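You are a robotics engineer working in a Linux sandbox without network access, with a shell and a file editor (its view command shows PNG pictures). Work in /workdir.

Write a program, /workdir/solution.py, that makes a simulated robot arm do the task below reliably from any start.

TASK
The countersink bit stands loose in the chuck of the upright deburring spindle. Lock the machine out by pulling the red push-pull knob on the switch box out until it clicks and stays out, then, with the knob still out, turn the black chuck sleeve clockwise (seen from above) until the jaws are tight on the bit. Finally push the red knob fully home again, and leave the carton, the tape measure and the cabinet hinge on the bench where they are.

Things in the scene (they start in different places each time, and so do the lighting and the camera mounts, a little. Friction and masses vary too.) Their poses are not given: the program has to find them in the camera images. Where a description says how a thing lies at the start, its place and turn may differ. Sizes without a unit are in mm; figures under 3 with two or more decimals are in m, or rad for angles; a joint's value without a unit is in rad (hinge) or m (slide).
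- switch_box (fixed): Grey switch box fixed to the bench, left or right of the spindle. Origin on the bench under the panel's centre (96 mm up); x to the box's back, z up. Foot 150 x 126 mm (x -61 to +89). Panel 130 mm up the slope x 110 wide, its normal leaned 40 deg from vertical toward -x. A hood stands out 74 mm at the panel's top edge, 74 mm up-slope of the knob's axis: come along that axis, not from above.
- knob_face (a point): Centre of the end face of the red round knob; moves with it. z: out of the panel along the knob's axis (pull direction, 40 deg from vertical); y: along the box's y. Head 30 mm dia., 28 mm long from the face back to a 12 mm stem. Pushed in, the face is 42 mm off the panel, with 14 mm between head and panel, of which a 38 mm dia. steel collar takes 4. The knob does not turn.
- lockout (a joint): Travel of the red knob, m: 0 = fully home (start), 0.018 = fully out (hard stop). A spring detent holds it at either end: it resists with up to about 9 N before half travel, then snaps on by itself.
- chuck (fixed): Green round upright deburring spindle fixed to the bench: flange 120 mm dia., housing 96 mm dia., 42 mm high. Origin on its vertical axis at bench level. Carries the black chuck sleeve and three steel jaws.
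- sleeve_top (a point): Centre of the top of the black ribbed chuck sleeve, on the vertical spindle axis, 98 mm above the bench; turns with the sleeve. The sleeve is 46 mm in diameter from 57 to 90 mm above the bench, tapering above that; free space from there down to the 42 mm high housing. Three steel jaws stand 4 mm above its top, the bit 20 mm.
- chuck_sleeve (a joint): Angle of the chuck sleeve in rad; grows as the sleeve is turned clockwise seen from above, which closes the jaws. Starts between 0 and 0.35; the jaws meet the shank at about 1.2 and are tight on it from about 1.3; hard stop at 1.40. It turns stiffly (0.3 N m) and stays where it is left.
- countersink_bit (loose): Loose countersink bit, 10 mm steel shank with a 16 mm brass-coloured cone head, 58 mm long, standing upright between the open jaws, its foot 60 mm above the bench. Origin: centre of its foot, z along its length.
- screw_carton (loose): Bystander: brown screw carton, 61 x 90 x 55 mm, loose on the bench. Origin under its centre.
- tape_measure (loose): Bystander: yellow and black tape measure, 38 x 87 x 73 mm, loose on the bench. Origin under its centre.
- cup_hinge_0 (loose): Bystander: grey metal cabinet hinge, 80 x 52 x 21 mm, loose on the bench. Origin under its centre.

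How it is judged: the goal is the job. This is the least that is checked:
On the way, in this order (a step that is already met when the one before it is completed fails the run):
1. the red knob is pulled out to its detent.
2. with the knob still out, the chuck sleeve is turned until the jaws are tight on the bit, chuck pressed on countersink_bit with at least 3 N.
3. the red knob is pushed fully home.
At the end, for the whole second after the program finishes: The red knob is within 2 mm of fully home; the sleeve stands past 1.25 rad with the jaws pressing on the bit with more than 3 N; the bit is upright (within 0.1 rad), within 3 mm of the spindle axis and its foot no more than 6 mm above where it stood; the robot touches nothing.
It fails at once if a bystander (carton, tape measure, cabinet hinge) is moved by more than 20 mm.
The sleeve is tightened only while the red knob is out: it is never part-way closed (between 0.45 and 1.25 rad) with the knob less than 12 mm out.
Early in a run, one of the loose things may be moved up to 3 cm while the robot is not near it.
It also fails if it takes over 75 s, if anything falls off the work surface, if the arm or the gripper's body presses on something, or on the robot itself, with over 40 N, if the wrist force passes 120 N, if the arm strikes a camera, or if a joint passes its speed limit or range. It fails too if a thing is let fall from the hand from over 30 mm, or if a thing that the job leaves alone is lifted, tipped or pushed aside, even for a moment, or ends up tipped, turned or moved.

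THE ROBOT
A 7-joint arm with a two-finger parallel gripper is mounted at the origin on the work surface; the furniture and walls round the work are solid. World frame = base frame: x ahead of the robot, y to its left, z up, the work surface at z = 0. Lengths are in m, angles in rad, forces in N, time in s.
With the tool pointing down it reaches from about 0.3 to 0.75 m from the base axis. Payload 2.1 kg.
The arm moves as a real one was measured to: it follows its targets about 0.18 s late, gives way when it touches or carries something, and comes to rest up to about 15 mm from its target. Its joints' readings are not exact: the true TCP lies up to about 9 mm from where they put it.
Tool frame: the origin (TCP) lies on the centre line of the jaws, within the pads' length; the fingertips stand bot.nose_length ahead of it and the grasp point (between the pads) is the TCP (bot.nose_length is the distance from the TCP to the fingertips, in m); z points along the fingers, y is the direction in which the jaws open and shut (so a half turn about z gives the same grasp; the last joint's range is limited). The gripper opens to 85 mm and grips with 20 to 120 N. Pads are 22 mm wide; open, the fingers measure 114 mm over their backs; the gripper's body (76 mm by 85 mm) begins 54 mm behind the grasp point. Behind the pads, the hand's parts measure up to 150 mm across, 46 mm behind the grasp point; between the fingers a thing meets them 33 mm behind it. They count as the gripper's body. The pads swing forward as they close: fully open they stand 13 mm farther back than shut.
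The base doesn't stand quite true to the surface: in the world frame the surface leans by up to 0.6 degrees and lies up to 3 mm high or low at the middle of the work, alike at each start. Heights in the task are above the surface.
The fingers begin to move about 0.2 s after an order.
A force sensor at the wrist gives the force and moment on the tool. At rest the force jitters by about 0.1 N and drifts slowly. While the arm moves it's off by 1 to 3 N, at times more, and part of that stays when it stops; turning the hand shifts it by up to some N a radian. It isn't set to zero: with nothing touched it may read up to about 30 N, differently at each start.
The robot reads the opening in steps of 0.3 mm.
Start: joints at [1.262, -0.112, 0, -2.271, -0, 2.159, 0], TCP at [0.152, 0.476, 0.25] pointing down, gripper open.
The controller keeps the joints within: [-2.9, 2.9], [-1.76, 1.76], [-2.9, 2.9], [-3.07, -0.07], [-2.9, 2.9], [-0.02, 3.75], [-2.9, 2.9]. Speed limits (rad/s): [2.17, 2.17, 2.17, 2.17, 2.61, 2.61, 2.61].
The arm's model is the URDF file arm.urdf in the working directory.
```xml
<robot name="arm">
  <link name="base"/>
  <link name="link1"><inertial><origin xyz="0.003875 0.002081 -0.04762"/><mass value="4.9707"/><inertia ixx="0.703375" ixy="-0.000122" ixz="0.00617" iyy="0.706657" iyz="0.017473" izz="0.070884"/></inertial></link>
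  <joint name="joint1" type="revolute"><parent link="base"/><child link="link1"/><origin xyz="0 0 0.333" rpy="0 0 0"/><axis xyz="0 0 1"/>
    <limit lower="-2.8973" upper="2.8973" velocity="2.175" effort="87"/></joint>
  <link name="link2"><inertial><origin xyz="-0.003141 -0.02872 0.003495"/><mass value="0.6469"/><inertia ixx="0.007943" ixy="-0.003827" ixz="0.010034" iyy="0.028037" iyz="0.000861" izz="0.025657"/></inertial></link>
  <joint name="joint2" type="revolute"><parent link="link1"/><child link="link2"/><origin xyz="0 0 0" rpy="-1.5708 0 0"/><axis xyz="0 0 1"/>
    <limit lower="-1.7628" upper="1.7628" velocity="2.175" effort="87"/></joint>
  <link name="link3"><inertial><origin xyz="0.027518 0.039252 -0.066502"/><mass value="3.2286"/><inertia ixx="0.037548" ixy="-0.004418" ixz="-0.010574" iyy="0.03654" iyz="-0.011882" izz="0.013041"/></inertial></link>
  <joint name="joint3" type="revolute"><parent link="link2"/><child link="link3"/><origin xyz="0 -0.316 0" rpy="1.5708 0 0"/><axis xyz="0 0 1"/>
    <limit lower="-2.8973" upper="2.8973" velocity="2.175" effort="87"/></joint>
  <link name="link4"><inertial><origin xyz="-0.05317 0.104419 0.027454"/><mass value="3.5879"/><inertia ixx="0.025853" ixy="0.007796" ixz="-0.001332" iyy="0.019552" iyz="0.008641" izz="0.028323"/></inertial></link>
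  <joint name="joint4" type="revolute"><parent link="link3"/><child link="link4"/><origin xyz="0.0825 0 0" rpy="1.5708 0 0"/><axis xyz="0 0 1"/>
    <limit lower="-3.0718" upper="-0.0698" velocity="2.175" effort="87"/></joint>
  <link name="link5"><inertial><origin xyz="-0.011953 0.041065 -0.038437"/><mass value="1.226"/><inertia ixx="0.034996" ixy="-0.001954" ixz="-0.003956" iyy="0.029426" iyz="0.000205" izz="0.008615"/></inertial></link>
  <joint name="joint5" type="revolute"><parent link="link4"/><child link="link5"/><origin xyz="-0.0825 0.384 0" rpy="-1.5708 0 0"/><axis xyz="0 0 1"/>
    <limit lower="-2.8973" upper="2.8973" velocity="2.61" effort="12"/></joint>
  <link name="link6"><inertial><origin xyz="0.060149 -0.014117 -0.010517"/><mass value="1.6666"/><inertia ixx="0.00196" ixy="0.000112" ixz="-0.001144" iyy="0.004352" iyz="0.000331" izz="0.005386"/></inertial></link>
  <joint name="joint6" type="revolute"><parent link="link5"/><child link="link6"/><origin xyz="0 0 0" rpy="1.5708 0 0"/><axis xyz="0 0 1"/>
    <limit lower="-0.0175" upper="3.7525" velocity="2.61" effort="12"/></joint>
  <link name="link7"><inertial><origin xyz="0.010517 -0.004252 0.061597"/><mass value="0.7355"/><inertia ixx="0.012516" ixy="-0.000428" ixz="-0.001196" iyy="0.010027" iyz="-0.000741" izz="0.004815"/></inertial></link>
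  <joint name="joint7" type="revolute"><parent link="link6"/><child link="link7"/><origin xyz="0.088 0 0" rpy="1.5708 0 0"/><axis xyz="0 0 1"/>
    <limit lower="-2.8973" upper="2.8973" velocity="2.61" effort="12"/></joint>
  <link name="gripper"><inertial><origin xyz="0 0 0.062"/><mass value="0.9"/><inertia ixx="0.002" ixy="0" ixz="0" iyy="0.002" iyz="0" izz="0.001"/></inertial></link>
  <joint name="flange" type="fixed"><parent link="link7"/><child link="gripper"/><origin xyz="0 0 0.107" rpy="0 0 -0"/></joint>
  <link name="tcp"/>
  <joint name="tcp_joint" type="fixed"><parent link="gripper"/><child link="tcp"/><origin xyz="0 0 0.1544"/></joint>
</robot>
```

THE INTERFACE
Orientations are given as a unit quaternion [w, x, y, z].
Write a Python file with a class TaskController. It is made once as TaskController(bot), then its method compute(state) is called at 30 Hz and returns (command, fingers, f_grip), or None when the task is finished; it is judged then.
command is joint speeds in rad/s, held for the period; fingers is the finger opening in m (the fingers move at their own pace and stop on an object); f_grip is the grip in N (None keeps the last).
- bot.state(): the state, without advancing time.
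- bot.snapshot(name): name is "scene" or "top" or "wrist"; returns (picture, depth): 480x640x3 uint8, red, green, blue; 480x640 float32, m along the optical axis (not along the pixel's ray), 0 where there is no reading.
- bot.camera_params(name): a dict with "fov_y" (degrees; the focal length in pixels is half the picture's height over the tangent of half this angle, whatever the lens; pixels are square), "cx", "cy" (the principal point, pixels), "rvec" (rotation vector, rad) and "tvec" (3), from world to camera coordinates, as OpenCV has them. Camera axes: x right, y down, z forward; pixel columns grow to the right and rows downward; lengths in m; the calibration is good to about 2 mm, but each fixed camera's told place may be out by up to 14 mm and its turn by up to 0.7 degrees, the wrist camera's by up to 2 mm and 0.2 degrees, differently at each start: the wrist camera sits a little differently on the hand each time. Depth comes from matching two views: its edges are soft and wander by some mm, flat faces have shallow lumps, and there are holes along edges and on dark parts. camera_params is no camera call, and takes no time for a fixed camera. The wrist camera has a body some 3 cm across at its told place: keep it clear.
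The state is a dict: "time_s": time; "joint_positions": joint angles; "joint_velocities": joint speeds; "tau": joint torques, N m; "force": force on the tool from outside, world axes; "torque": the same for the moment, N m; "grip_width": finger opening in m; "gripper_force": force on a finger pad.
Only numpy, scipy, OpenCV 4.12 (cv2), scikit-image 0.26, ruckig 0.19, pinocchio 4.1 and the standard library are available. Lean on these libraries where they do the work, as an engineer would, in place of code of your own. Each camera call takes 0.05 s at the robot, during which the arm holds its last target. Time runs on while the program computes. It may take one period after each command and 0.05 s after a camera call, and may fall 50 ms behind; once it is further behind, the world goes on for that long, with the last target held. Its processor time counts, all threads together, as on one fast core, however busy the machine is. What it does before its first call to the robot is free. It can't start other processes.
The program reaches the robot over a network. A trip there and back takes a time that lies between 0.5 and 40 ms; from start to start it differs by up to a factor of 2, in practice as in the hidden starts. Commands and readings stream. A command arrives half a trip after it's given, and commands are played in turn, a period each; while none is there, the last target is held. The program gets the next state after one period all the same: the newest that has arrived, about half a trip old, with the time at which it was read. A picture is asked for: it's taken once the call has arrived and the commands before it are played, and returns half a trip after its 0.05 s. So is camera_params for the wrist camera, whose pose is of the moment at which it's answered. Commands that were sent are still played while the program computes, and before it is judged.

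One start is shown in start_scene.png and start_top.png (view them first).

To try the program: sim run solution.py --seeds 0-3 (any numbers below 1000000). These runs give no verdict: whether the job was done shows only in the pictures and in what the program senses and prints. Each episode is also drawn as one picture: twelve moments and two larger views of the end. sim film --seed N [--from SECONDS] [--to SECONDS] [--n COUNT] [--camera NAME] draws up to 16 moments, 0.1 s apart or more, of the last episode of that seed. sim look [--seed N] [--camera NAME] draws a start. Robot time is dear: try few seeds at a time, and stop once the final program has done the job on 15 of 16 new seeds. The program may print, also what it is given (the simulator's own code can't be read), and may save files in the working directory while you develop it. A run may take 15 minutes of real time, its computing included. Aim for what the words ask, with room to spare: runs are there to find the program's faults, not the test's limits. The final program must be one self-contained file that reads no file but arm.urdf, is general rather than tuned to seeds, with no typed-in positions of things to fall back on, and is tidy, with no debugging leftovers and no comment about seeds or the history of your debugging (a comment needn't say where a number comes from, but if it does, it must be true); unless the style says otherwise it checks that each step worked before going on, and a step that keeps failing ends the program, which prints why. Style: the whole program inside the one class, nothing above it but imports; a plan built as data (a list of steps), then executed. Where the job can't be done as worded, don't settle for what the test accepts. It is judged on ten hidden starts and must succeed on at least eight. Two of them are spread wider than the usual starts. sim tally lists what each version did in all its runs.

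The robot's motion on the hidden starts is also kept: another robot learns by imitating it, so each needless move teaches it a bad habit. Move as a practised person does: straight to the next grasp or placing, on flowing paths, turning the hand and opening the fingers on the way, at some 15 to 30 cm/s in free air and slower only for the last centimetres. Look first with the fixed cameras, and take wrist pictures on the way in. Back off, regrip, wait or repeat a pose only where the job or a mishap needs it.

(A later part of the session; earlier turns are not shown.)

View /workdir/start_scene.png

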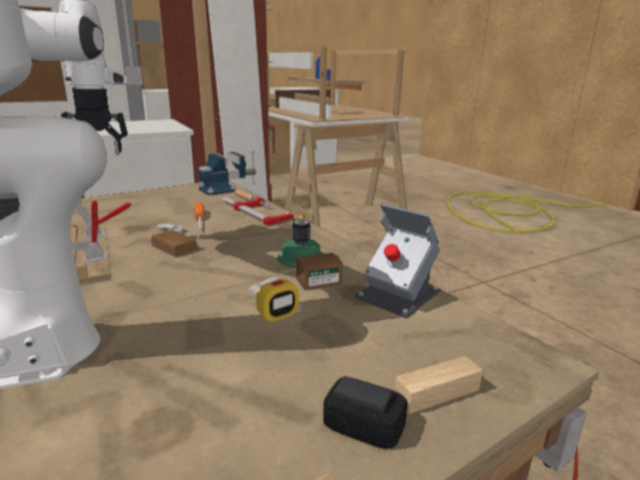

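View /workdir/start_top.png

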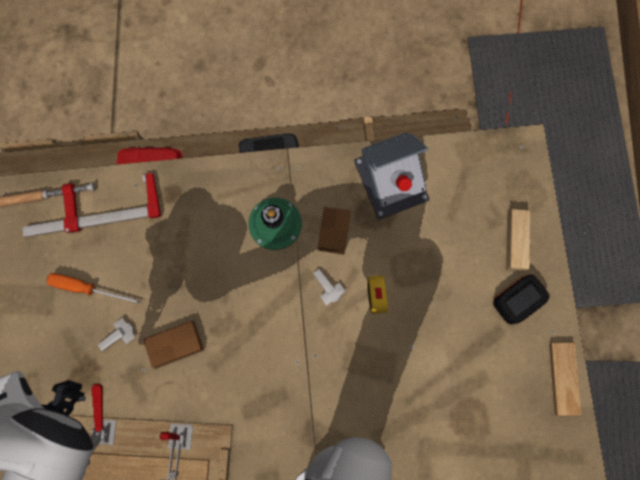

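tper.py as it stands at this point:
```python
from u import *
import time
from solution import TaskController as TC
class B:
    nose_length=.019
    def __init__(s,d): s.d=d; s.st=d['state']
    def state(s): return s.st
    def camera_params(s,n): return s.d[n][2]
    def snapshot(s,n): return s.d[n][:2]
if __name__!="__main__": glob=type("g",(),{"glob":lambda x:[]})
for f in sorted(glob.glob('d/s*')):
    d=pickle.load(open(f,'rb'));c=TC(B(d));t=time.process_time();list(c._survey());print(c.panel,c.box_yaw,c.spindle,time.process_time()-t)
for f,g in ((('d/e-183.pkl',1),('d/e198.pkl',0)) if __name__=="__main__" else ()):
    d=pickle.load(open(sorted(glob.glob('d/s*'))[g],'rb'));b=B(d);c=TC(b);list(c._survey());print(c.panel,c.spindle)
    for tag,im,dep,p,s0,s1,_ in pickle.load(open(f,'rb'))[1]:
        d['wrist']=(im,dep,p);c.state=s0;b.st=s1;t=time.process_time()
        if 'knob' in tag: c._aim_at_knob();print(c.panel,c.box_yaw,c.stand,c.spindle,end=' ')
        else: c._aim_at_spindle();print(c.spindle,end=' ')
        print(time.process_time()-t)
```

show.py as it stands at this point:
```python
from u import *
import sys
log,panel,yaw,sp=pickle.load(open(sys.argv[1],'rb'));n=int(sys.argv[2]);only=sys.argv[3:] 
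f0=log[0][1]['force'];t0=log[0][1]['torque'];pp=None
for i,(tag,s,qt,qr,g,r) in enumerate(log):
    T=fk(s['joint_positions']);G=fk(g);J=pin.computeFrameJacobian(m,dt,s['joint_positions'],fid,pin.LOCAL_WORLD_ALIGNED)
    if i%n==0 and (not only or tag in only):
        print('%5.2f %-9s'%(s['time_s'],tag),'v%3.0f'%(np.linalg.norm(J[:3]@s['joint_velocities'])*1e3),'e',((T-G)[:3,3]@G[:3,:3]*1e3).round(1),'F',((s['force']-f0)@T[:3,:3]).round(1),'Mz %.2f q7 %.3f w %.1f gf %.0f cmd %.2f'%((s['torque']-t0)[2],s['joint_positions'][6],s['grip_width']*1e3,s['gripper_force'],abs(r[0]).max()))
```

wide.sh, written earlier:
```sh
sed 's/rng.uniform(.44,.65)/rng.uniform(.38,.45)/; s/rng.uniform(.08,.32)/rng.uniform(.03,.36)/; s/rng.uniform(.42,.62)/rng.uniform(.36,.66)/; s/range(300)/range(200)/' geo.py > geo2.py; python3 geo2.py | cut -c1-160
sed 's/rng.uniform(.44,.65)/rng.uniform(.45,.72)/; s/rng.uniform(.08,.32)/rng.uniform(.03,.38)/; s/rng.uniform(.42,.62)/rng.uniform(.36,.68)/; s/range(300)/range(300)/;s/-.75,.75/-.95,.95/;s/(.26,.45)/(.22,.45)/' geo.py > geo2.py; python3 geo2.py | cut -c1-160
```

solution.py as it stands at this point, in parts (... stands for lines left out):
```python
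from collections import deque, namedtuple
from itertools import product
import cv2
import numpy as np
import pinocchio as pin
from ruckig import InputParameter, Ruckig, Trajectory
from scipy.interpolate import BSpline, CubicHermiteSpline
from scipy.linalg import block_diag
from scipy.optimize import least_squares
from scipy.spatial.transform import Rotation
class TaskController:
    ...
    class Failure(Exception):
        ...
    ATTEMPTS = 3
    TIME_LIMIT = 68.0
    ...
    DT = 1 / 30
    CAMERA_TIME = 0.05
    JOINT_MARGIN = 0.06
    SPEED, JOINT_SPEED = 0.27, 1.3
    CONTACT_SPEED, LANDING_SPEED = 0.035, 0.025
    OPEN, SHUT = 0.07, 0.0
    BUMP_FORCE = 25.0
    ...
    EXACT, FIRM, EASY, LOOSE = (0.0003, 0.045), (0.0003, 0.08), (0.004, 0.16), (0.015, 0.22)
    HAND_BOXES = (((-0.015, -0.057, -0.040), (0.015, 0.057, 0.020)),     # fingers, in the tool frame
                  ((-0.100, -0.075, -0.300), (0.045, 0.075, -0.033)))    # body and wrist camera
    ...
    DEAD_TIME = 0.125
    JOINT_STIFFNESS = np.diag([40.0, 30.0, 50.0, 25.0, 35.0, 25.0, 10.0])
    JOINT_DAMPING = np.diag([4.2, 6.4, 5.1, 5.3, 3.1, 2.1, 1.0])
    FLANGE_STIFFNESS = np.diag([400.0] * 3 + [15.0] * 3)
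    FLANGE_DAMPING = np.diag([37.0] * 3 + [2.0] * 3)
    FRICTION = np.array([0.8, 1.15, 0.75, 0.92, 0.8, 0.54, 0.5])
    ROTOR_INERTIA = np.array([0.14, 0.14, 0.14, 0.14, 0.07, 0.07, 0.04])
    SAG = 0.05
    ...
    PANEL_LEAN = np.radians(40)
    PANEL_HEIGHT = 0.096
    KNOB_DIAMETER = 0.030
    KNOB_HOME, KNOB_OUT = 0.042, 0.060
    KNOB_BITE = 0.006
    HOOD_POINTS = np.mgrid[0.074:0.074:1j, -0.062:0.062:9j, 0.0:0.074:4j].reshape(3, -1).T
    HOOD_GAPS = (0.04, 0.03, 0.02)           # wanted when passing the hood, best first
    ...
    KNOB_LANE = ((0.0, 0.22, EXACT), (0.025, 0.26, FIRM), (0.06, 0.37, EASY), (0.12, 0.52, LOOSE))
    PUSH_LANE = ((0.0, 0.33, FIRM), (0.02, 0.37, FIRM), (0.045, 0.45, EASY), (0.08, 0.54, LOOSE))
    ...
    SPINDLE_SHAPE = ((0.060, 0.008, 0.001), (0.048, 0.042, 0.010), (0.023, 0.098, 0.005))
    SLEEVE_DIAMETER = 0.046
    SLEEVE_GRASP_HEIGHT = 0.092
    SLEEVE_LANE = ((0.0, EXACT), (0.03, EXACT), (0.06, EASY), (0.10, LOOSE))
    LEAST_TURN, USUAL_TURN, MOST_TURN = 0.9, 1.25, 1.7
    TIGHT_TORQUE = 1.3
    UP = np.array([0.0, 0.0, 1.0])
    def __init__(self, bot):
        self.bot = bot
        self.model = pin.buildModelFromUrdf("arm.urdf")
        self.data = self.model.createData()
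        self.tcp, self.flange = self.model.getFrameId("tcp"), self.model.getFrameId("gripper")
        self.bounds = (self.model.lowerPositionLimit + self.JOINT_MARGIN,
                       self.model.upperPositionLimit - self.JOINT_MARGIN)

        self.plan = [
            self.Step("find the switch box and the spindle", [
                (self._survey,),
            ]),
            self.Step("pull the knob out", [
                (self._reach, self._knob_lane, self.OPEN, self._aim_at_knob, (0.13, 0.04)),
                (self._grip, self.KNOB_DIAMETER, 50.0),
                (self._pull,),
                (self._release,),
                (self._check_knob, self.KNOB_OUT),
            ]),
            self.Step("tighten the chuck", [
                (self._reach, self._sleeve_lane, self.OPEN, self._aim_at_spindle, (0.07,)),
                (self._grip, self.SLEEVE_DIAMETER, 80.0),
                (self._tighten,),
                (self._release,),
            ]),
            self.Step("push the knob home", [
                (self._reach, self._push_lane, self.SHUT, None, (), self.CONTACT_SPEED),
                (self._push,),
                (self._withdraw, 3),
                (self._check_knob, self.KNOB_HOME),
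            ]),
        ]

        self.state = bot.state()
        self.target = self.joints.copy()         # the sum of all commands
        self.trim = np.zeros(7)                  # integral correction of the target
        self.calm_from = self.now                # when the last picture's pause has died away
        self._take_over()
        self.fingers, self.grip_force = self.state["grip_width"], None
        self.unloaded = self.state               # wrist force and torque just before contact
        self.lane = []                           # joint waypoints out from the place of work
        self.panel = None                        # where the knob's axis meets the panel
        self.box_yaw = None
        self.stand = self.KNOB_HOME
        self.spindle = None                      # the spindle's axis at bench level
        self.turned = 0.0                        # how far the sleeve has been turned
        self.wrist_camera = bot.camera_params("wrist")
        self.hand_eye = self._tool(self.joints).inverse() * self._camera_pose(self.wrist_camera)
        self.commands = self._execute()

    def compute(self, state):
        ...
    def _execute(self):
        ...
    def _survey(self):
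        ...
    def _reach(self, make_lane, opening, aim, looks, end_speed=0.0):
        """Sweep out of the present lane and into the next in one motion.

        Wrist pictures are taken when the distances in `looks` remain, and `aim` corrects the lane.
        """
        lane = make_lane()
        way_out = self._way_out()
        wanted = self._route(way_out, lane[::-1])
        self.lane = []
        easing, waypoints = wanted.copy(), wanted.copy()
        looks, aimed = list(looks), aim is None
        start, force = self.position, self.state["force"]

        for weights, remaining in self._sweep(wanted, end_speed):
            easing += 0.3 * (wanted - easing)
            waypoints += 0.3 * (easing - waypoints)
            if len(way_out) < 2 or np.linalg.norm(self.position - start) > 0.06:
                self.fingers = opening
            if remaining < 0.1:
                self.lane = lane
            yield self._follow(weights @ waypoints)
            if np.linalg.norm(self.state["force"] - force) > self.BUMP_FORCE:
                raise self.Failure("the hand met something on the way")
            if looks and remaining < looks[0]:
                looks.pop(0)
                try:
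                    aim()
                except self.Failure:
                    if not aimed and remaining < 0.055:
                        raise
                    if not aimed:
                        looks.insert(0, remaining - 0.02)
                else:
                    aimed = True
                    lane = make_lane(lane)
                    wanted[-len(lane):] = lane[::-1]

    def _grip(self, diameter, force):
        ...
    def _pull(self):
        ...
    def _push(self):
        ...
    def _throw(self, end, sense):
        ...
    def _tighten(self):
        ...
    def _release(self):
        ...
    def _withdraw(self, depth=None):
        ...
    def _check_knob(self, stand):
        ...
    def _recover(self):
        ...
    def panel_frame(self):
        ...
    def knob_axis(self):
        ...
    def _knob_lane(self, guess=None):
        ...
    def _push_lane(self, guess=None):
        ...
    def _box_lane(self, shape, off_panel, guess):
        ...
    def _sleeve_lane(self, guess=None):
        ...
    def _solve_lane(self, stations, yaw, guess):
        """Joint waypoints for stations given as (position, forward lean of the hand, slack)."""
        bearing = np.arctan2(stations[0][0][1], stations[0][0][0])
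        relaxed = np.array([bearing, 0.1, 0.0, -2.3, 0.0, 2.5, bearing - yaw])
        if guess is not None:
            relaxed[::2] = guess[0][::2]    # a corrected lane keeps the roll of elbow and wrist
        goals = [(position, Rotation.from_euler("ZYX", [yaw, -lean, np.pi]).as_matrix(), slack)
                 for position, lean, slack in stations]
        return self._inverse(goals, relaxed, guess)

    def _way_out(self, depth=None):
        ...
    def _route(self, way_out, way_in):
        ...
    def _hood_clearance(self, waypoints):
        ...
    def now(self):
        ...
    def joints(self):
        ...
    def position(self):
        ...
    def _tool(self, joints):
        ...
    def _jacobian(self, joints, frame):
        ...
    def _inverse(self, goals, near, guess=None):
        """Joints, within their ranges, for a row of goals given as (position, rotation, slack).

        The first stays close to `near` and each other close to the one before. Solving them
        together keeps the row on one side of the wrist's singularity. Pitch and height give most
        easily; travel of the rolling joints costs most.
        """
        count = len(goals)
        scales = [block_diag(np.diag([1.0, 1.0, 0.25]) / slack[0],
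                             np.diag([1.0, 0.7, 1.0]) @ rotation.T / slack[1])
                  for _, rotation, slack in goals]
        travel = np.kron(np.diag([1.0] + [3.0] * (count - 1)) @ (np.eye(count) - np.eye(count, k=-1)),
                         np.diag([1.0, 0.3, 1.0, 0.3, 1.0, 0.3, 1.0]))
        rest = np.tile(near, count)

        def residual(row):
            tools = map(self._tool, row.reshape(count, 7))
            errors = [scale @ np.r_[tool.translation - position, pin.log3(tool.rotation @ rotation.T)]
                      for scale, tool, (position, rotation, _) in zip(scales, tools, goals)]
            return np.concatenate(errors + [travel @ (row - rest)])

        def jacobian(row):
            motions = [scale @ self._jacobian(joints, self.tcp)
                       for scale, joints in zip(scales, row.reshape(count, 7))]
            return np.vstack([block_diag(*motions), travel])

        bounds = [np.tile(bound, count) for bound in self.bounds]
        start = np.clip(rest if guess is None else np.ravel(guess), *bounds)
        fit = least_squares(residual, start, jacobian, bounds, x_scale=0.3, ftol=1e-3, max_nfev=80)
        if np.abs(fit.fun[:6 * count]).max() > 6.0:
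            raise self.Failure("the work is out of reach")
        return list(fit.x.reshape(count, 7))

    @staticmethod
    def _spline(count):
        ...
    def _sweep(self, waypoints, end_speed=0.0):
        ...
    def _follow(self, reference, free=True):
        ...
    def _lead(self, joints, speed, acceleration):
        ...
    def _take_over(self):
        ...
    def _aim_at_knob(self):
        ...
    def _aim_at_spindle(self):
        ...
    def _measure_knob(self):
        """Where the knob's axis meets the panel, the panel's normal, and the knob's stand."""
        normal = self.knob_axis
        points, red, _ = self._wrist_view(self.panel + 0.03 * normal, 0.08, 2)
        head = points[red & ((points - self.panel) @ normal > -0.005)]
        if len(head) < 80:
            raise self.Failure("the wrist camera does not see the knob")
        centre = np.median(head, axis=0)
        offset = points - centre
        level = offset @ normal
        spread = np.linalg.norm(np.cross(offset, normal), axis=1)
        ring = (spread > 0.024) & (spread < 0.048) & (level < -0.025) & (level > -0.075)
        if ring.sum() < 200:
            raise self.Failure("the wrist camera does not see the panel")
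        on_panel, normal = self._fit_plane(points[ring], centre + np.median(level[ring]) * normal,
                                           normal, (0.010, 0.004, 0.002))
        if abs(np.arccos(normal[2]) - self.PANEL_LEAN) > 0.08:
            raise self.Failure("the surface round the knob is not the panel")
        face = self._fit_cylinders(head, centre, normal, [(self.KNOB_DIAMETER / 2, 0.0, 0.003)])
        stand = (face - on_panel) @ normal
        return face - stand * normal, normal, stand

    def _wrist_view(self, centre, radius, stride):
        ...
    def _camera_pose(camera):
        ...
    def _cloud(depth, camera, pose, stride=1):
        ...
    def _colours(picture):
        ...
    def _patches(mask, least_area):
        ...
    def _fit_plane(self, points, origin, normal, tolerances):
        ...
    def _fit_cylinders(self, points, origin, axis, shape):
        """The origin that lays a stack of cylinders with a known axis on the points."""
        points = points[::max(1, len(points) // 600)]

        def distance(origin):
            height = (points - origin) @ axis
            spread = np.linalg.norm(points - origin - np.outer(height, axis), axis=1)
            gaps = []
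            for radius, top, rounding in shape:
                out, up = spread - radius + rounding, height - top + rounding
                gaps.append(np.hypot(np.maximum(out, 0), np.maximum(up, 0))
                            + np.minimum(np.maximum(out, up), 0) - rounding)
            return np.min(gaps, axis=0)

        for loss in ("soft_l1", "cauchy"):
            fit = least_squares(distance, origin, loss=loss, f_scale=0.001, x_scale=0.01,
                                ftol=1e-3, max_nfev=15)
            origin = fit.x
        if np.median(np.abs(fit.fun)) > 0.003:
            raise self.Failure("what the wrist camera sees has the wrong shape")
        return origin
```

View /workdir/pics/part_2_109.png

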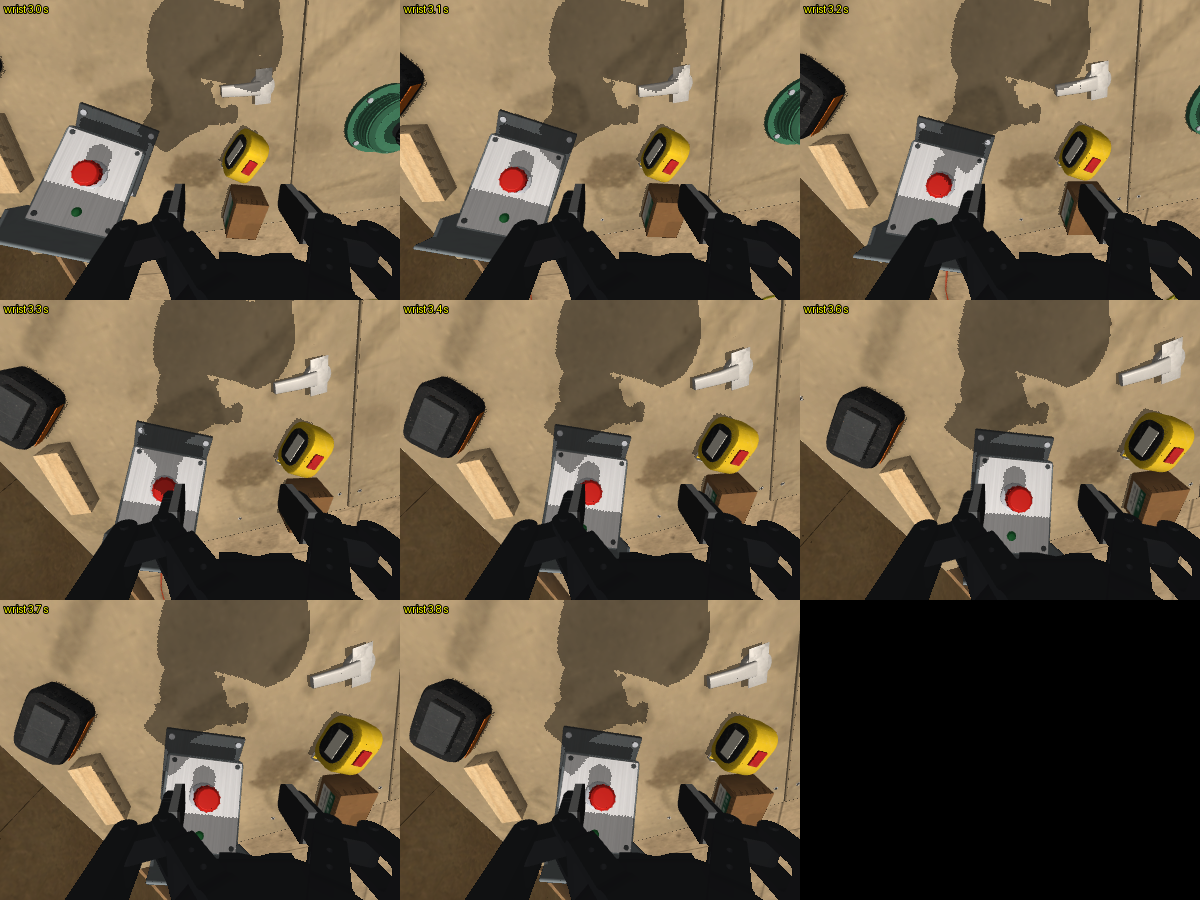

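```bash
cd /workdir; export OMP_NUM_THREADS=1
python3 - <<'E'
s=open('solution.py').read()
def rep(a,b):
    global s
    assert a in s,a
    s=s.replace(a,b)
rep('''        if guess is not None:
            relaxed[::2] = guess[0][::2]    # a corrected lane keeps the roll of elbow and wrist
''','')
rep('''        bounds = [np.tile(bound, count) for bound in self.bounds]
        start = np.clip(rest if guess is None else np.ravel(guess), *bounds)
        fit = least_squares(residual, start, jacobian, bounds, x_scale=0.3, ftol=1e-3, max_nfev=80)
''','''        low, high = (np.tile(bound, count) for bound in self.bounds)
        start = np.clip(rest if guess is None else np.ravel(guess), low, high)
        if guess is not None:
            low, high = np.maximum(low, start - 0.35), np.minimum(high, start + 0.35)
        fit = least_squares(residual, start, jacobian, (low, high), x_scale=0.3, ftol=1e-3, max_nfev=80)
''')
rep('''        easily; travel of the rolling joints costs most.
''','''        easily; travel of the rolling joints costs most. A `guess` is only changed a little.
''')
rep("(0.13, 0.04)","(0.19, 0.045)")
rep("looks.insert(0, remaining - 0.02)","looks.insert(0, 0.75 * remaining)")
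rep('''        face = self._fit_cylinders(head, centre, normal, [(self.KNOB_DIAMETER / 2, 0.0, 0.003)])
        stand = (face - on_panel) @ normal
''','''        guess = centre + np.percentile((head - centre) @ normal, 90) * normal
        face = self._fit_cylinders(head, guess, normal, [(self.KNOB_DIAMETER / 2, 0.0, 0.003)])
        stand = (face - on_panel) @ normal
        on_face = np.abs((head - face) @ normal) < 0.002
        if on_face.mean() < 0.3 or not self.KNOB_HOME - 0.005 < stand < self.KNOB_OUT + 0.005:
            raise self.Failure("the knob's face is hidden from the wrist camera")
''')
rep('''        for loss in ("soft_l1", "cauchy"):
            fit = least_squares(distance, origin, loss=loss,''','''        bounds = (origin - 0.02, origin + 0.02)
        for loss in ("soft_l1", "cauchy"):
            fit = least_squares(distance, origin, bounds=bounds, loss=loss,''')
open('solution.py','w').write(s)
d=open('devtail.py').read()
d+='''    def _wrist_view(s,*a):
        print('      picture at %.2f'%s.now); return super()._wrist_view(*a)
'''
open('devtail.py','w').write(d)
E
awk 'length>110' solution.py; python3 lanes.py | head -10; python3 tper.py | tail -18; rm d/r*; cat solution.py devtail.py > dev.py; sim run dev.py --seeds 109;  sim run dev.py --seeds 107; sim run dev.py --seeds 113; for f in d/r*; do echo $f; python3 show.py $f 4 _push | head -20 | cut -c1-110; done
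```

```text
r dyaw t t1 d01 d12 | dev pitch lat dq q5 dstroke sdev | same push
[ 0.44  -0.899  6.481  1.549  0.006  0.002  0.522  0.21   0.     0.126  0.     0.058  0.371  0.245  0.332  0.     0.075  0.     0.053  0.336]
[ 0.575  0.004 14.34   4.65   0.096  0.018  0.969  0.232  0.005  0.26   0.257  0.089  0.739  0.459  0.345  0.008  0.157  0.165  0.084  0.593]
[ 0.688  0.743 21.066  9.437  0.332  0.074  2.082  0.278  0.031  0.371  1.     0.135  1.775  0.85   0.375  0.016  0.207  0.506  0.123  1.065]
[ 0.698  0.877 23.084 13.071  0.35   0.35   2.735  0.296  0.045  0.381  1.062  0.222  3.716  0.984  0.377  0.017  0.213  0.526  0.131  1.226]
[ 0.7    0.897 24.496 19.199  0.35   0.35   3.483  0.306  0.061  0.385  1.102  0.462  8.372  1.057  0.378  0.018  0.215  0.534  0.132  1.319]

[[ 0.548 -0.04  14.168 10.945  0.35   0.173  0.918  0.224  0.009  0.307  0.104  0.098  0.669  0.368  0.334  0.005  0.183  0.046  0.095  0.67 ]
 [ 0.543 -0.071 14.229 10.799  0.35   0.031  0.952  0.233  0.019  0.302  0.201  0.1    0.648  0.426  0.336  0.008  0.183  0.08   0.096  0.688]
 [ 0.514 -0.224 22.892 12.91   0.35   0.35   1.554  0.296  0.026  0.23   0.623  0.102  0.922  0.763  0.352  0.017  0.177  0.196  0.102  0.838]]
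[ 0.5874 -0.1715  0.096 ] [0.5592 0.1682 0.    ]
[ 0.5981 -0.1966  0.0949] 0.6718864243353486 0.04157611691958151 [ 0.5699  0.143  -0.0011] 0.010498153999999982
[ 0.597  -0.1951  0.0938] 0.6793211706193784 0.0415811013705731 [ 0.5687  0.1446 -0.0022] 0.008083133000000076
[ 0.5963 -0.1929  0.093 ] 0.6840738587007666 0.04157270493979893 [ 0.5681  0.1467 -0.003 ] 0.008491952999999941
[ 0.5968 -0.1934  0.0945] 0.6803103059924398 0.04156959014331774 [ 0.5685  0.1463 -0.0015] 0.010147413999999966
[0.5737 0.1465 0.0051] 0.007999792999999977
[0.5759 0.1478 0.0061] 0.00764448299999998
[0.5765 0.1479 0.0062] 0.0071429419999999855
[0.576  0.1493 0.0069] 0.006274773000000011
[0.5514 0.1993 0.096 ] [ 0.5045 -0.0835  0.    ]
[0.546  0.2004 0.0962] 0.07820148306830867 0.04181821285754708 [ 0.4991 -0.0824  0.0002] 0.008360382999999971
[0.5451 0.1991 0.0947] 0.0714443375934452 0.041991429650353164 [ 0.4982 -0.0837 -0.0013] 0.00842367300000002
[0.5453 0.1985 0.0945] 0.07533147755069713 0.04201334232286247 [ 0.4983 -0.0842 -0.0015] 0.008815773999999998
[0.5456 0.1985 0.0946] 0.07542666203174903 0.04179765665332242 [ 0.4987 -0.0842 -0.0014] 0.010300014000000024
[ 0.5021 -0.0856  0.0051] 0.009294593000000018
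[ 0.5002 -0.0888  0.0055] 0.00790996300000002
[ 0.4994 -0.0897  0.0048] 0.007342402999999997
[ 0.4993 -0.0883  0.0049] 0.0076971030000000384
seed 109: ran (18.01 s)
  peaks (forces smoothed over 0.04 s; joint_speed as a share of its limit): {'wrist_N': 32.27, 'joint_speed': 0.52}
  printed:
     0.02- 0.13 _survey w=85.5 stand=42.0 turned=0.00 err [-0. -0. -0.]
          picture at 3.13
          knob [ 0.5084 -0.2194  0.0974] -0.484 0.0419 [ 9.5 16.6  1.4]
          picture at 3.77
          knob [ 0.5089 -0.2188  0.0957] -0.48 0.0418 [ 0.4  0.6 -1.7]
     0.13- 4.36 _reach w=70.0 stand=41.8 turned=0.00 err [-4.6  1.1  5.9]
     4.36- 4.92 _grip w=28.4 stand=41.8 turned=0.00 err [-2.8 -0.9  0.3]
     4.92- 5.83 _pull w=28.1 stand=41.8 turned=0.00 err [-13.9   4.2  14.9]
     5.83- 6.09 _release w=31.4 stand=41.8 turned=0.00 err [-13.6   4.   14.2]
          picture at 6.09
     6.09- 6.21 _check_knob w=48.7 stand=59.9 turned=0.00 err [-13.6   4.   14.1]
          picture at 8.44
          spindle [0.499  0.2347 0.0043] [5.  2.9 4.6]
     6.21- 9.16 _reach w=70.0 stand=59.9 turned=0.00 err [1.6 2.  7.8]
     9.16- 9.66 _grip w=42.9 stand=59.9 turned=0.00 err [ 1.3 -1.4  2.1]
     9.66-11.66 _tighten w=42.9 stand=59.9 turned=1.34 err [ 0.7 -2.1  2. ]
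    11.66-11.93 _release w=46.6 stand=59.9 turned=1.34 err [ 0.5 -2.   1.5]
    11.93-14.59 _reach w=0.0 stand=59.9 turned=1.34 err [-5.4  3.3  6.4]
    14.59-15.56 _push w=-0.0 stand=59.9 turned=1.34 err [ 14.1  -4.2 -19.1]
    15.56-16.56 _withdraw w=70.0 stand=59.9 turned=1.34 err [-2.4  0.2  0. ]
          picture at 16.56
    16.56-16.68 _check_knob w=70.0 stand=41.9 turned=1.34 err [-2.7  0.2 -0.1]
    Done: the chuck is tight and the knob is home.
seed 109 drawn, picture: /workdir/pics/film_41_109.png
1 run
seed 107: ran (16.72 s)
  peaks (forces smoothed over 0.04 s; joint_speed as a share of its limit): {'wrist_N': 34.14, 'joint_speed': 0.51}
  printed:
     0.02- 0.12 _survey w=85.5 stand=42.0 turned=0.00 err [-0. -0. -0.]
          picture at 1.76
          knob [0.4682 0.1552 0.0969] 0.198 0.0415 [ 4.6 12.1  0.9]
          picture at 2.43
          knob [0.4668 0.1606 0.0944] 0.208 0.0416 [-1.5  5.4 -2.5]
     0.12- 2.98 _reach w=70.0 stand=41.6 turned=0.00 err [-3.3 -1.9  4.8]
     2.98- 3.54 _grip w=28.4 stand=41.6 turned=0.00 err [-1.5 -1.9  1. ]
     3.54- 4.38 _pull w=28.4 stand=41.6 turned=0.00 err [-13.2  -4.2  15.3]
     4.38- 4.64 _release w=32.8 stand=41.6 turned=0.00 err [-13.2  -4.2  14.9]
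          picture at 4.64
     4.64- 4.75 _check_knob w=48.7 stand=59.5 turned=0.00 err [-13.2  -4.2  14.9]
          picture at 7.05
          spindle [ 0.4651 -0.2608  0.008 ] [ -1.  -16.4   9.5]
     4.75- 7.76 _reach w=70.0 stand=59.5 turned=0.00 err [0.8 1.  7.5]
     7.76- 8.22 _grip w=42.6 stand=59.5 turned=0.00 err [0.6 1.  2.5]
     8.22-10.32 _tighten w=42.6 stand=59.5 turned=1.39 err [0.4 2.6 2.3]
    10.32-10.59 _release w=47.3 stand=59.5 turned=1.39 err [0.1 3.  1.4]
    10.59-13.36 _reach w=0.0 stand=59.5 turned=1.39 err [-2.8 -3.   5.6]
    13.36-14.29 _push w=-0.0 stand=59.5 turned=1.39 err [ 15.    1.8 -18. ]
    14.29-15.29 _withdraw w=70.0 stand=59.5 turned=1.39 err [-1.6 -0.5 -0.9]
          picture at 15.29
    15.29-15.40 _check_knob w=70.0 stand=41.6 turned=1.39 err [-1.8 -0.6 -1. ]
    Done: the chuck is tight and the knob is home.
seed 107 drawn, picture: /workdir/pics/film_42_107.png
1 run
seed 113: ran (16.32 s)
  peaks (forces smoothed over 0.04 s; joint_speed as a share of its limit): {'wrist_N': 34.41, 'joint_speed': 0.56}
  printed:
     0.02- 0.12 _survey w=85.5 stand=42.0 turned=0.00 err [0. 0. 0.]
          picture at 1.75
          knob [0.4786 0.0777 0.0962] -0.162 0.0419 [-8.1 -8.2  0.2]
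          picture at 2.40
          knob [0.4773 0.0827 0.0946] -0.153 0.0419 [-1.3  5.  -1.7]
     0.12- 2.98 _reach w=70.0 stand=41.9 turned=0.00 err [-3.2  0.2  3.3]
     2.98- 3.51 _grip w=28.4 stand=41.9 turned=0.00 err [-1.  -2.   0.6]
     3.51- 4.31 _pull w=28.1 stand=41.9 turned=0.00 err [-12.7  -0.1  15. ]
     4.31- 4.58 _release w=32.8 stand=41.9 turned=0.00 err [-12.6  -0.1  14.4]
          picture at 4.58
     4.58- 4.68 _check_knob w=48.7 stand=59.8 turned=0.00 err [-12.6  -0.1  14.4]
          picture at 6.98
          spindle [ 0.6255 -0.126   0.0062] [ -1.3 -10.4   7.6]
     4.68- 7.66 _reach w=70.0 stand=59.8 turned=0.00 err [ 0.4  2.7 10.4]
     7.66- 8.19 _grip w=42.9 stand=59.8 turned=0.00 err [0.5 1.  2.9]
     8.19-10.26 _tighten w=42.9 stand=59.8 turned=1.37 err [1.  3.7 2.9]
    10.26-10.53 _release w=47.7 stand=59.8 turned=1.37 err [0.9 3.9 2. ]
    10.53-13.03 _reach w=0.0 stand=59.8 turned=1.37 err [-4.   0.   5.4]
    13.03-13.93 _push w=-0.0 stand=59.8 turned=1.37 err [ 14.8  -3.4 -18.1]
    13.93-14.89 _withdraw w=70.0 stand=59.8 turned=1.37 err [-1.6 -0.2 -1.1]
          picture at 14.89
    14.89-15.00 _check_knob w=70.0 stand=41.9 turned=1.37 err [-1.9 -0.3 -1.3]
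    Done: the chuck is tight and the knob is home.
seed 113 drawn, picture: /workdir/pics/film_43_113.png
1 run
d/r47_16.pkl
13.46 _push     v 38 e [ 0.8  1.9 -1.7] F [-2.7 -0.2 -1.2] Mz -0.29 q7 0.200 w 0.0 gf 0 cmd 0.21
13.59 _push     v 24 e [1.7 1.3 1.8] F [-2.6 -0.7 -0.8] Mz -0.29 q7 0.202 w 0.0 gf 0 cmd 0.16
13.72 _push     v 16 e [2.3 1.2 4.9] F [-4.7 -0.  -6.5] Mz -0.27 q7 0.209 w -0.0 gf 4 cmd 0.15
13.86 _push     v 14 e [2.8 1.2 6.4] F [-4.3 -0.1 -6.4] Mz -0.27 q7 0.215 w -0.0 gf 3 cmd 0.15
13.99 _push     v 30 e [3.7 1.2 9.1] F [-4.1 -0.6 -4.1] Mz -0.26 q7 0.220 w -0.0 gf 2 cmd 0.15
14.12 _push     v 50 e [ 5.4  1.3 14.2] F [-2.3  0.4 -0.4] Mz -0.28 q7 0.224 w 0.0 gf 0 cmd 0.05
14.26 _push     v 48 e [ 7.4  1.6 20.8] F [-2.3 -0.3  0.2] Mz -0.29 q7 0.227 w 0.0 gf 0 cmd 0.12
d/r48_8.pkl
13.06 _push     v 67 e [-1.4  0.4 -4.1] F [1.  2.2 0.3] Mz -0.44 q7 0.569 w 0.0 gf 0 cmd 0.24
13.19 _push     v 28 e [0.  0.3 1.7] F [ 0.5  2.6 -0.4] Mz -0.42 q7 0.575 w 0.0 gf 0 cmd 0.17
13.32 _push     v 21 e [1.6 0.7 4.6] F [-3.1  2.8 -7.4] Mz -0.39 q7 0.583 w -0.0 gf 4 cmd 0.15
13.46 _push     v 12 e [2.1 0.6 6.2] F [-1.9  3.7 -6.5] Mz -0.48 q7 0.593 w -0.0 gf 3 cmd 0.15
13.59 _push     v 28 e [2.9 0.7 8.6] F [-2.1  2.4 -5.9] Mz -0.46 q7 0.603 w -0.0 gf 2 cmd 0.15
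13.72 _push     v 47 e [ 4.6  0.8 13.2] F [ 0.2  2.5 -1.8] Mz -0.44 q7 0.610 w -0.0 gf 0 cmd 0.07
13.86 _push     v 52 e [ 7.3  1.4 19.6] F [ 1.   3.2 -0.6] Mz -0.41 q7 0.616 w 0.0 gf 0 cmd 0.12
d/r51_-22.pkl
14.69 _push     v 50 e [-1.4 -0.9 -2. ] F [ 0.5 -2.5  1.2] Mz 0.23 q7 0.146 w 0.0 gf 0 cmd 0.19
14.82 _push     v 24 e [-0.3 -1.3  2.4] F [ 0.2 -1.8  0.1] Mz 0.24 q7 0.146 w 0.0 gf 0 cmd 0.14
14.96 _push     v 18 e [ 0.9 -1.7  5.4] F [-1.3 -2.1 -6. ] Mz 0.18 q7 0.146 w 0.0 gf 4 cmd 0.13
15.09 _push     v  8 e [ 1.3 -1.7  6.5] F [-1.4 -1.7 -6.1] Mz 0.18 q7 0.146 w 0.0 gf 3 cmd 0.13
15.22 _push     v 24 e [ 2.  -1.7  8.3] F [-1.5 -0.8 -5.1] Mz 0.20 q7 0.147 w 0.0 gf 3 cmd 0.13
15.36 _push     v 47 e [ 3.5 -1.7 12.8] F [ 1.1 -2.5 -0.4] Mz 0.17 q7 0.148 w 0.0 gf 1 cmd 0.02
15.49 _push     v 60 e [ 5.8 -2.2 20. ] F [ 1.4 -1.6  1. ] Mz 0.24 q7 0.149 w 0.0 gf 0 cmd 0.10
```

```bash
cd /workdir; sed -i 's/self._aim_at_spindle, (0.07,))/self._aim_at_spindle, (0.09,))/' solution.py; sed -n 1,82p solution.py; sed -n '/def _pull/,/def _tighten/p' solution.py; sim run solution.py --seeds 200-207 | grep -v drawn
```

```text
from collections import deque, namedtuple
from itertools import product

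import cv2
import numpy as np
import pinocchio as pin
from ruckig import InputParameter, Ruckig, Trajectory
from scipy.interpolate import BSpline, CubicHermiteSpline
from scipy.linalg import block_diag
from scipy.optimize import least_squares
from scipy.spatial.transform import Rotation


class TaskController:
    """Pull the lockout knob, tighten the chuck, push the knob home.

    The top camera finds the switch box and the spindle; wrist pictures taken on the way in
    correct the aim. The plan is a list of steps, each a list of actions. An action is a generator
    that yields one joint-speed command per period and raises Failure if its check fails.
    A lane is a short row of joint waypoints leading straight out from the knob or the sleeve.
    """

    class Failure(Exception):
        """An action did not have its effect."""

    Step = namedtuple("Step", "name actions")

    ATTEMPTS = 3
    TIME_LIMIT = 68.0

    # The arm and the hand.
    DT = 1 / 30
    CAMERA_TIME = 0.05
    JOINT_MARGIN = 0.06
    SPEED, JOINT_SPEED = 0.27, 1.3
    CONTACT_SPEED, LANDING_SPEED = 0.035, 0.025
    OPEN, SHUT = 0.07, 0.0
    BUMP_FORCE = 25.0
    # The errors of position and of orientation that are worth a radian of joint travel.
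    EXACT, FIRM, EASY, LOOSE = (0.0003, 0.045), (0.0003, 0.08), (0.004, 0.16), (0.015, 0.22)
    HAND_BOXES = (((-0.015, -0.057, -0.040), (0.015, 0.057, 0.020)),     # fingers, in the tool frame
                  ((-0.100, -0.075, -0.300), (0.045, 0.075, -0.033)))    # body and wrist camera

    # How the arm answers its targets, fitted to logged torques: springs and dampers at the joints
    # and at the flange, against friction, rotor inertia and a share of gravity left uncarried.
    DEAD_TIME = 0.125
    JOINT_STIFFNESS = np.diag([40.0, 30.0, 50.0, 25.0, 35.0, 25.0, 10.0])
    JOINT_DAMPING = np.diag([4.2, 6.4, 5.1, 5.3, 3.1, 2.1, 1.0])
    FLANGE_STIFFNESS = np.diag([400.0] * 3 + [15.0] * 3)
    FLANGE_DAMPING = np.diag([37.0] * 3 + [2.0] * 3)
    FRICTION = np.array([0.8, 1.15, 0.75, 0.92, 0.8, 0.54, 0.5])
    ROTOR_INERTIA = np.array([0.14, 0.14, 0.14, 0.14, 0.07, 0.07, 0.04])
    SAG = 0.05

    # The switch box. The knob's stand is the distance from the panel to its face.
    PANEL_LEAN = np.radians(40)
    PANEL_HEIGHT = 0.096
    KNOB_DIAMETER = 0.030
    KNOB_HOME, KNOB_OUT = 0.042, 0.060
    KNOB_BITE = 0.006
    HOOD_POINTS = np.mgrid[0.074:0.074:1j, -0.062:0.062:9j, 0.0:0.074:4j].reshape(3, -1).T
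    HOOD_GAPS = (0.04, 0.03, 0.02)           # wanted when passing the hood, best first
    # Waypoints: the distance out along the knob's axis, the angle by which the hand stands more
    # upright than that axis (to keep elbow and wrist inside their ranges), and the slack allowed.
    KNOB_LANE = ((0.0, 0.22, EXACT), (0.025, 0.26, FIRM), (0.06, 0.37, EASY), (0.12, 0.52, LOOSE))
    PUSH_LANE = ((0.0, 0.33, FIRM), (0.02, 0.37, FIRM), (0.045, 0.45, EASY), (0.08, 0.54, LOOSE))

    # The spindle, as stacked cylinders: radius, top, rounding of the edge.
    SPINDLE_SHAPE = ((0.060, 0.008, 0.001), (0.048, 0.042, 0.010), (0.023, 0.098, 0.005))
    SLEEVE_DIAMETER = 0.046
    SLEEVE_GRASP_HEIGHT = 0.092
    SLEEVE_LANE = ((0.0, EXACT), (0.03, EXACT), (0.06, EASY), (0.10, LOOSE))
    LEAST_TURN, USUAL_TURN, MOST_TURN = 0.9, 1.25, 1.7
    TIGHT_TORQUE = 1.3

    UP = np.array([0.0, 0.0, 1.0])

    def __init__(self, bot):
        self.bot = bot
        self.model = pin.buildModelFromUrdf("arm.urdf")
        self.data = self.model.createData()
        self.tcp, self.flange = self.model.getFrameId("tcp"), self.model.getFrameId("gripper")
    def _pull(self):
        """Draw the gripped knob out to its stop."""
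        yield from self._throw(self.position + (self.KNOB_OUT - self.stand) * self.knob_axis, 1.0)

    def _push(self):
        """Press the knob home with the shut fingertips."""
        self.unloaded = self.state
        yield from self._throw(self.panel + (self.KNOB_HOME + self.bot.nose_length) * self.knob_axis, -1.0)

    def _throw(self, end, sense):
        """Move the knob through its detent, outward (+1) or inward (-1), until it rests on its stop.

        Once the detent gives way the arm eases off, so that the knob lands softly.
        """
        direction, length = sense * self.knob_axis, 0.025
        tool = self._tool(self.reference)
        far, = self._inverse([(tool.translation + length * direction, tool.rotation, self.FIRM)],
                             self.reference)
        per_metre = (far - self.reference) / length
        speed, deadline = self.CONTACT_SPEED, self.now + 2.0
        while self.now < deadline:
            yield self._follow(self.reference + speed * self.DT * per_metre, free=False)
            offset = end - self.position
            left = offset @ direction
            load = (self.unloaded["force"] - self.state["force"]) @ direction
            if (left < 0.006 and load > 4.0) or load > self.BUMP_FORCE:
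                return
            if left < -0.008 or np.linalg.norm(np.cross(offset, direction)) > 0.012:
                raise self.Failure("the fingers lost the knob")
            if left < 0.011 and speed == self.CONTACT_SPEED:
                speed = self.LANDING_SPEED
                if sense > 0:    # a gripped knob flings the hand along, so shed the built-up pull too
                    self._take_over()
        raise self.Failure("the knob did not reach its stop")

    def _tighten(self):
seed 200: ran (15.64 s, 0.05 s of it while the program computed)
  peaks (forces smoothed over 0.04 s; joint_speed as a share of its limit): {'wrist_N': 27.82, 'joint_speed': 0.51}
  printed:
    Done: the chuck is tight and the knob is home.
seed 201: ran (16.52 s)
  peaks (forces smoothed over 0.04 s; joint_speed as a share of its limit): {'wrist_N': 31.6, 'joint_speed': 0.51}
  printed:
    Done: the chuck is tight and the knob is home.
seed 202: ran (16.09 s)
  peaks (forces smoothed over 0.04 s; joint_speed as a share of its limit): {'wrist_N': 30.04, 'joint_speed': 0.46}
  printed:
    Done: the chuck is tight and the knob is home.
seed 203: ran (16.61 s)
  peaks (forces smoothed over 0.04 s; joint_speed as a share of its limit): {'wrist_N': 28.06, 'joint_speed': 0.46}
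  printed:
    Done: the chuck is tight and the knob is home.
seed 204: ran (15.79 s)
  peaks (forces smoothed over 0.04 s; joint_speed as a share of its limit): {'wrist_N': 31.38, 'joint_speed': 0.5}
  printed:
    Done: the chuck is tight and the knob is home.
seed 205: ran (16.79 s)
  peaks (forces smoothed over 0.04 s; joint_speed as a share of its limit): {'wrist_N': 30.17, 'joint_speed': 0.46}
  printed:
    Done: the chuck is tight and the knob is home.
seed 206: ran (16.27 s)
  peaks (forces smoothed over 0.04 s; joint_speed as a share of its limit): {'wrist_N': 32.34, 'joint_speed': 0.48}
  printed:
    Done: the chuck is tight and the knob is home.
seed 207: ran (19.17 s)
  peaks (forces smoothed over 0.04 s; joint_speed as a share of its limit): {'wrist_N': 29.34, 'joint_speed': 0.51}
  printed:
    Done: the chuck is tight and the knob is home.
8 run
```

```bash
cd /workdir; sim run solution.py --seeds 208-215 | grep -v drawn; sim tally | tail -5; python3 -c "
import cv2,glob,numpy as np
im=[cv2.imread(sorted(glob.glob(f'pics/film_*_{s}.png'))[-1])[675:] for s in range(200,216)]
im=[cv2.resize(i,None,fx=.55,fy=.55,interpolation=cv2.INTER_AREA) for i in im];im+=[im[0]*0]*2
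cv2.imwrite('m.png',np.vstack([np.hstack(im[i:i+3]) for i in range(0,18,3)]))"
```

View /workdir/m.png

```text
seed 208: ran (16.22 s)
  peaks (forces smoothed over 0.04 s; joint_speed as a share of its limit): {'wrist_N': 29.84, 'joint_speed': 0.51}
  printed:
    Done: the chuck is tight and the knob is home.
seed 209: ran (17.57 s)
  peaks (forces smoothed over 0.04 s; joint_speed as a share of its limit): {'wrist_N': 31.23, 'joint_speed': 0.51}
  printed:
    Done: the chuck is tight and the knob is home.
seed 210: ran (16.36 s)
  peaks (forces smoothed over 0.04 s; joint_speed as a share of its limit): {'wrist_N': 29.79, 'joint_speed': 0.51}
  printed:
    Done: the chuck is tight and the knob is home.
seed 211: ran (15.97 s)
  peaks (forces smoothed over 0.04 s; joint_speed as a share of its limit): {'wrist_N': 34.54, 'joint_speed': 0.51}
  printed:
    Done: the chuck is tight and the knob is home.
seed 212: ran (18.93 s)
  peaks (forces smoothed over 0.04 s; joint_speed as a share of its limit): {'wrist_N': 25.56, 'joint_speed': 0.46}
  printed:
    Done: the chuck is tight and the knob is home.
seed 213: ran (17.26 s)
  peaks (forces smoothed over 0.04 s; joint_speed as a share of its limit): {'wrist_N': 32.21, 'joint_speed': 0.52}
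  printed:
    Done: the chuck is tight and the knob is home.
seed 214: ran (15.96 s)
  peaks (forces smoothed over 0.04 s; joint_speed as a share of its limit): {'wrist_N': 33.58, 'joint_speed': 0.48}
  printed:
    Done: the chuck is tight and the knob is home.
seed 215: ran (16.2 s)
  peaks (forces smoothed over 0.04 s; joint_speed as a share of its limit): {'wrist_N': 32.82, 'joint_speed': 0.51}
  printed:
    Done: the chuck is tight and the knob is home.
8 run
version 9, solution.py: 16 runs, on seeds 100-115; peak wrist force 38 N, highest fall 0 mm, largest shift of a thing to be left alone 0 mm
version 10, dev.py: 2 runs, on seeds 109-110; peak wrist force 35 N, highest fall 0 mm, largest shift of a thing to be left alone 0 mm
version 11, dev.py: 2 runs, on seeds 109-110; peak wrist force 35 N, highest fall 0 mm, largest shift of a thing to be left alone 0 mm
version 12, dev.py: 3 runs, on seeds 107,109,113; peak wrist force 34 N, highest fall 0 mm, largest shift of a thing to be left alone 0 mm
version 13, solution.py as it stands: 16 runs, on seeds 200-215; peak wrist force 34 N, highest fall 0 mm, largest shift of a thing to be left alone 0 mm
```

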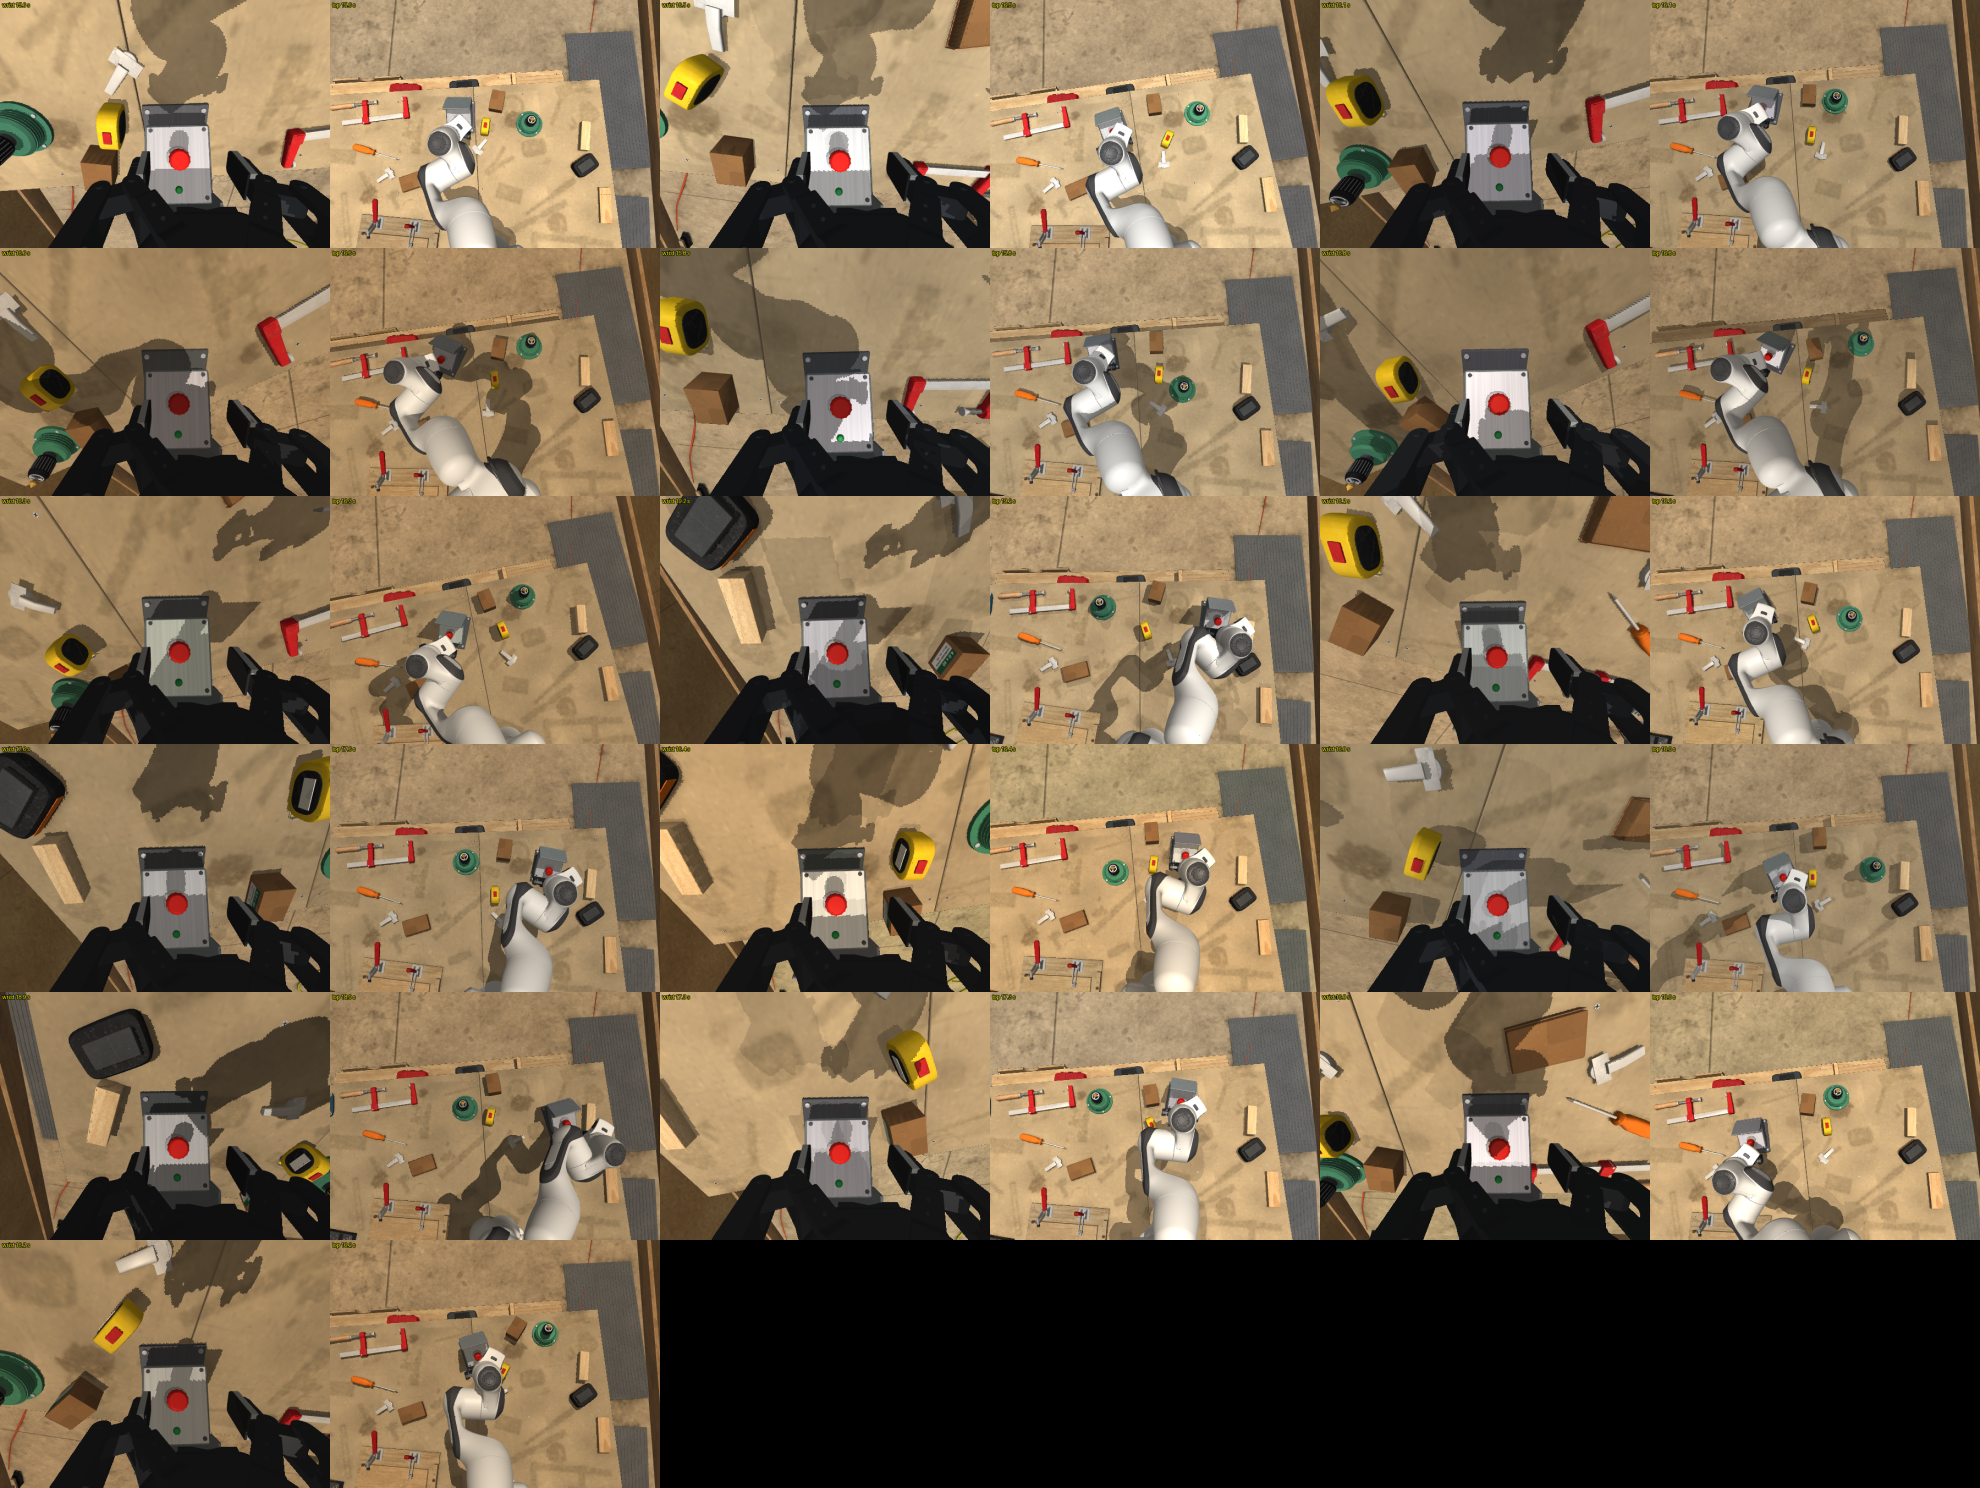

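```bash
cd /workdir; rm -rf d __pycache__ m.png m2.png wide.sh; ls *.py | grep -v '^solution.py$' | xargs rm; ls; sim tally | tail -1
```

```text
arm.urdf
pics
solution.py
start_scene.png
start_top.png
version 13, solution.py as it stands: 16 runs, on seeds 200-215; peak wrist force 34 N, highest fall 0 mm, largest shift of a thing to be left alone 0 mm
```

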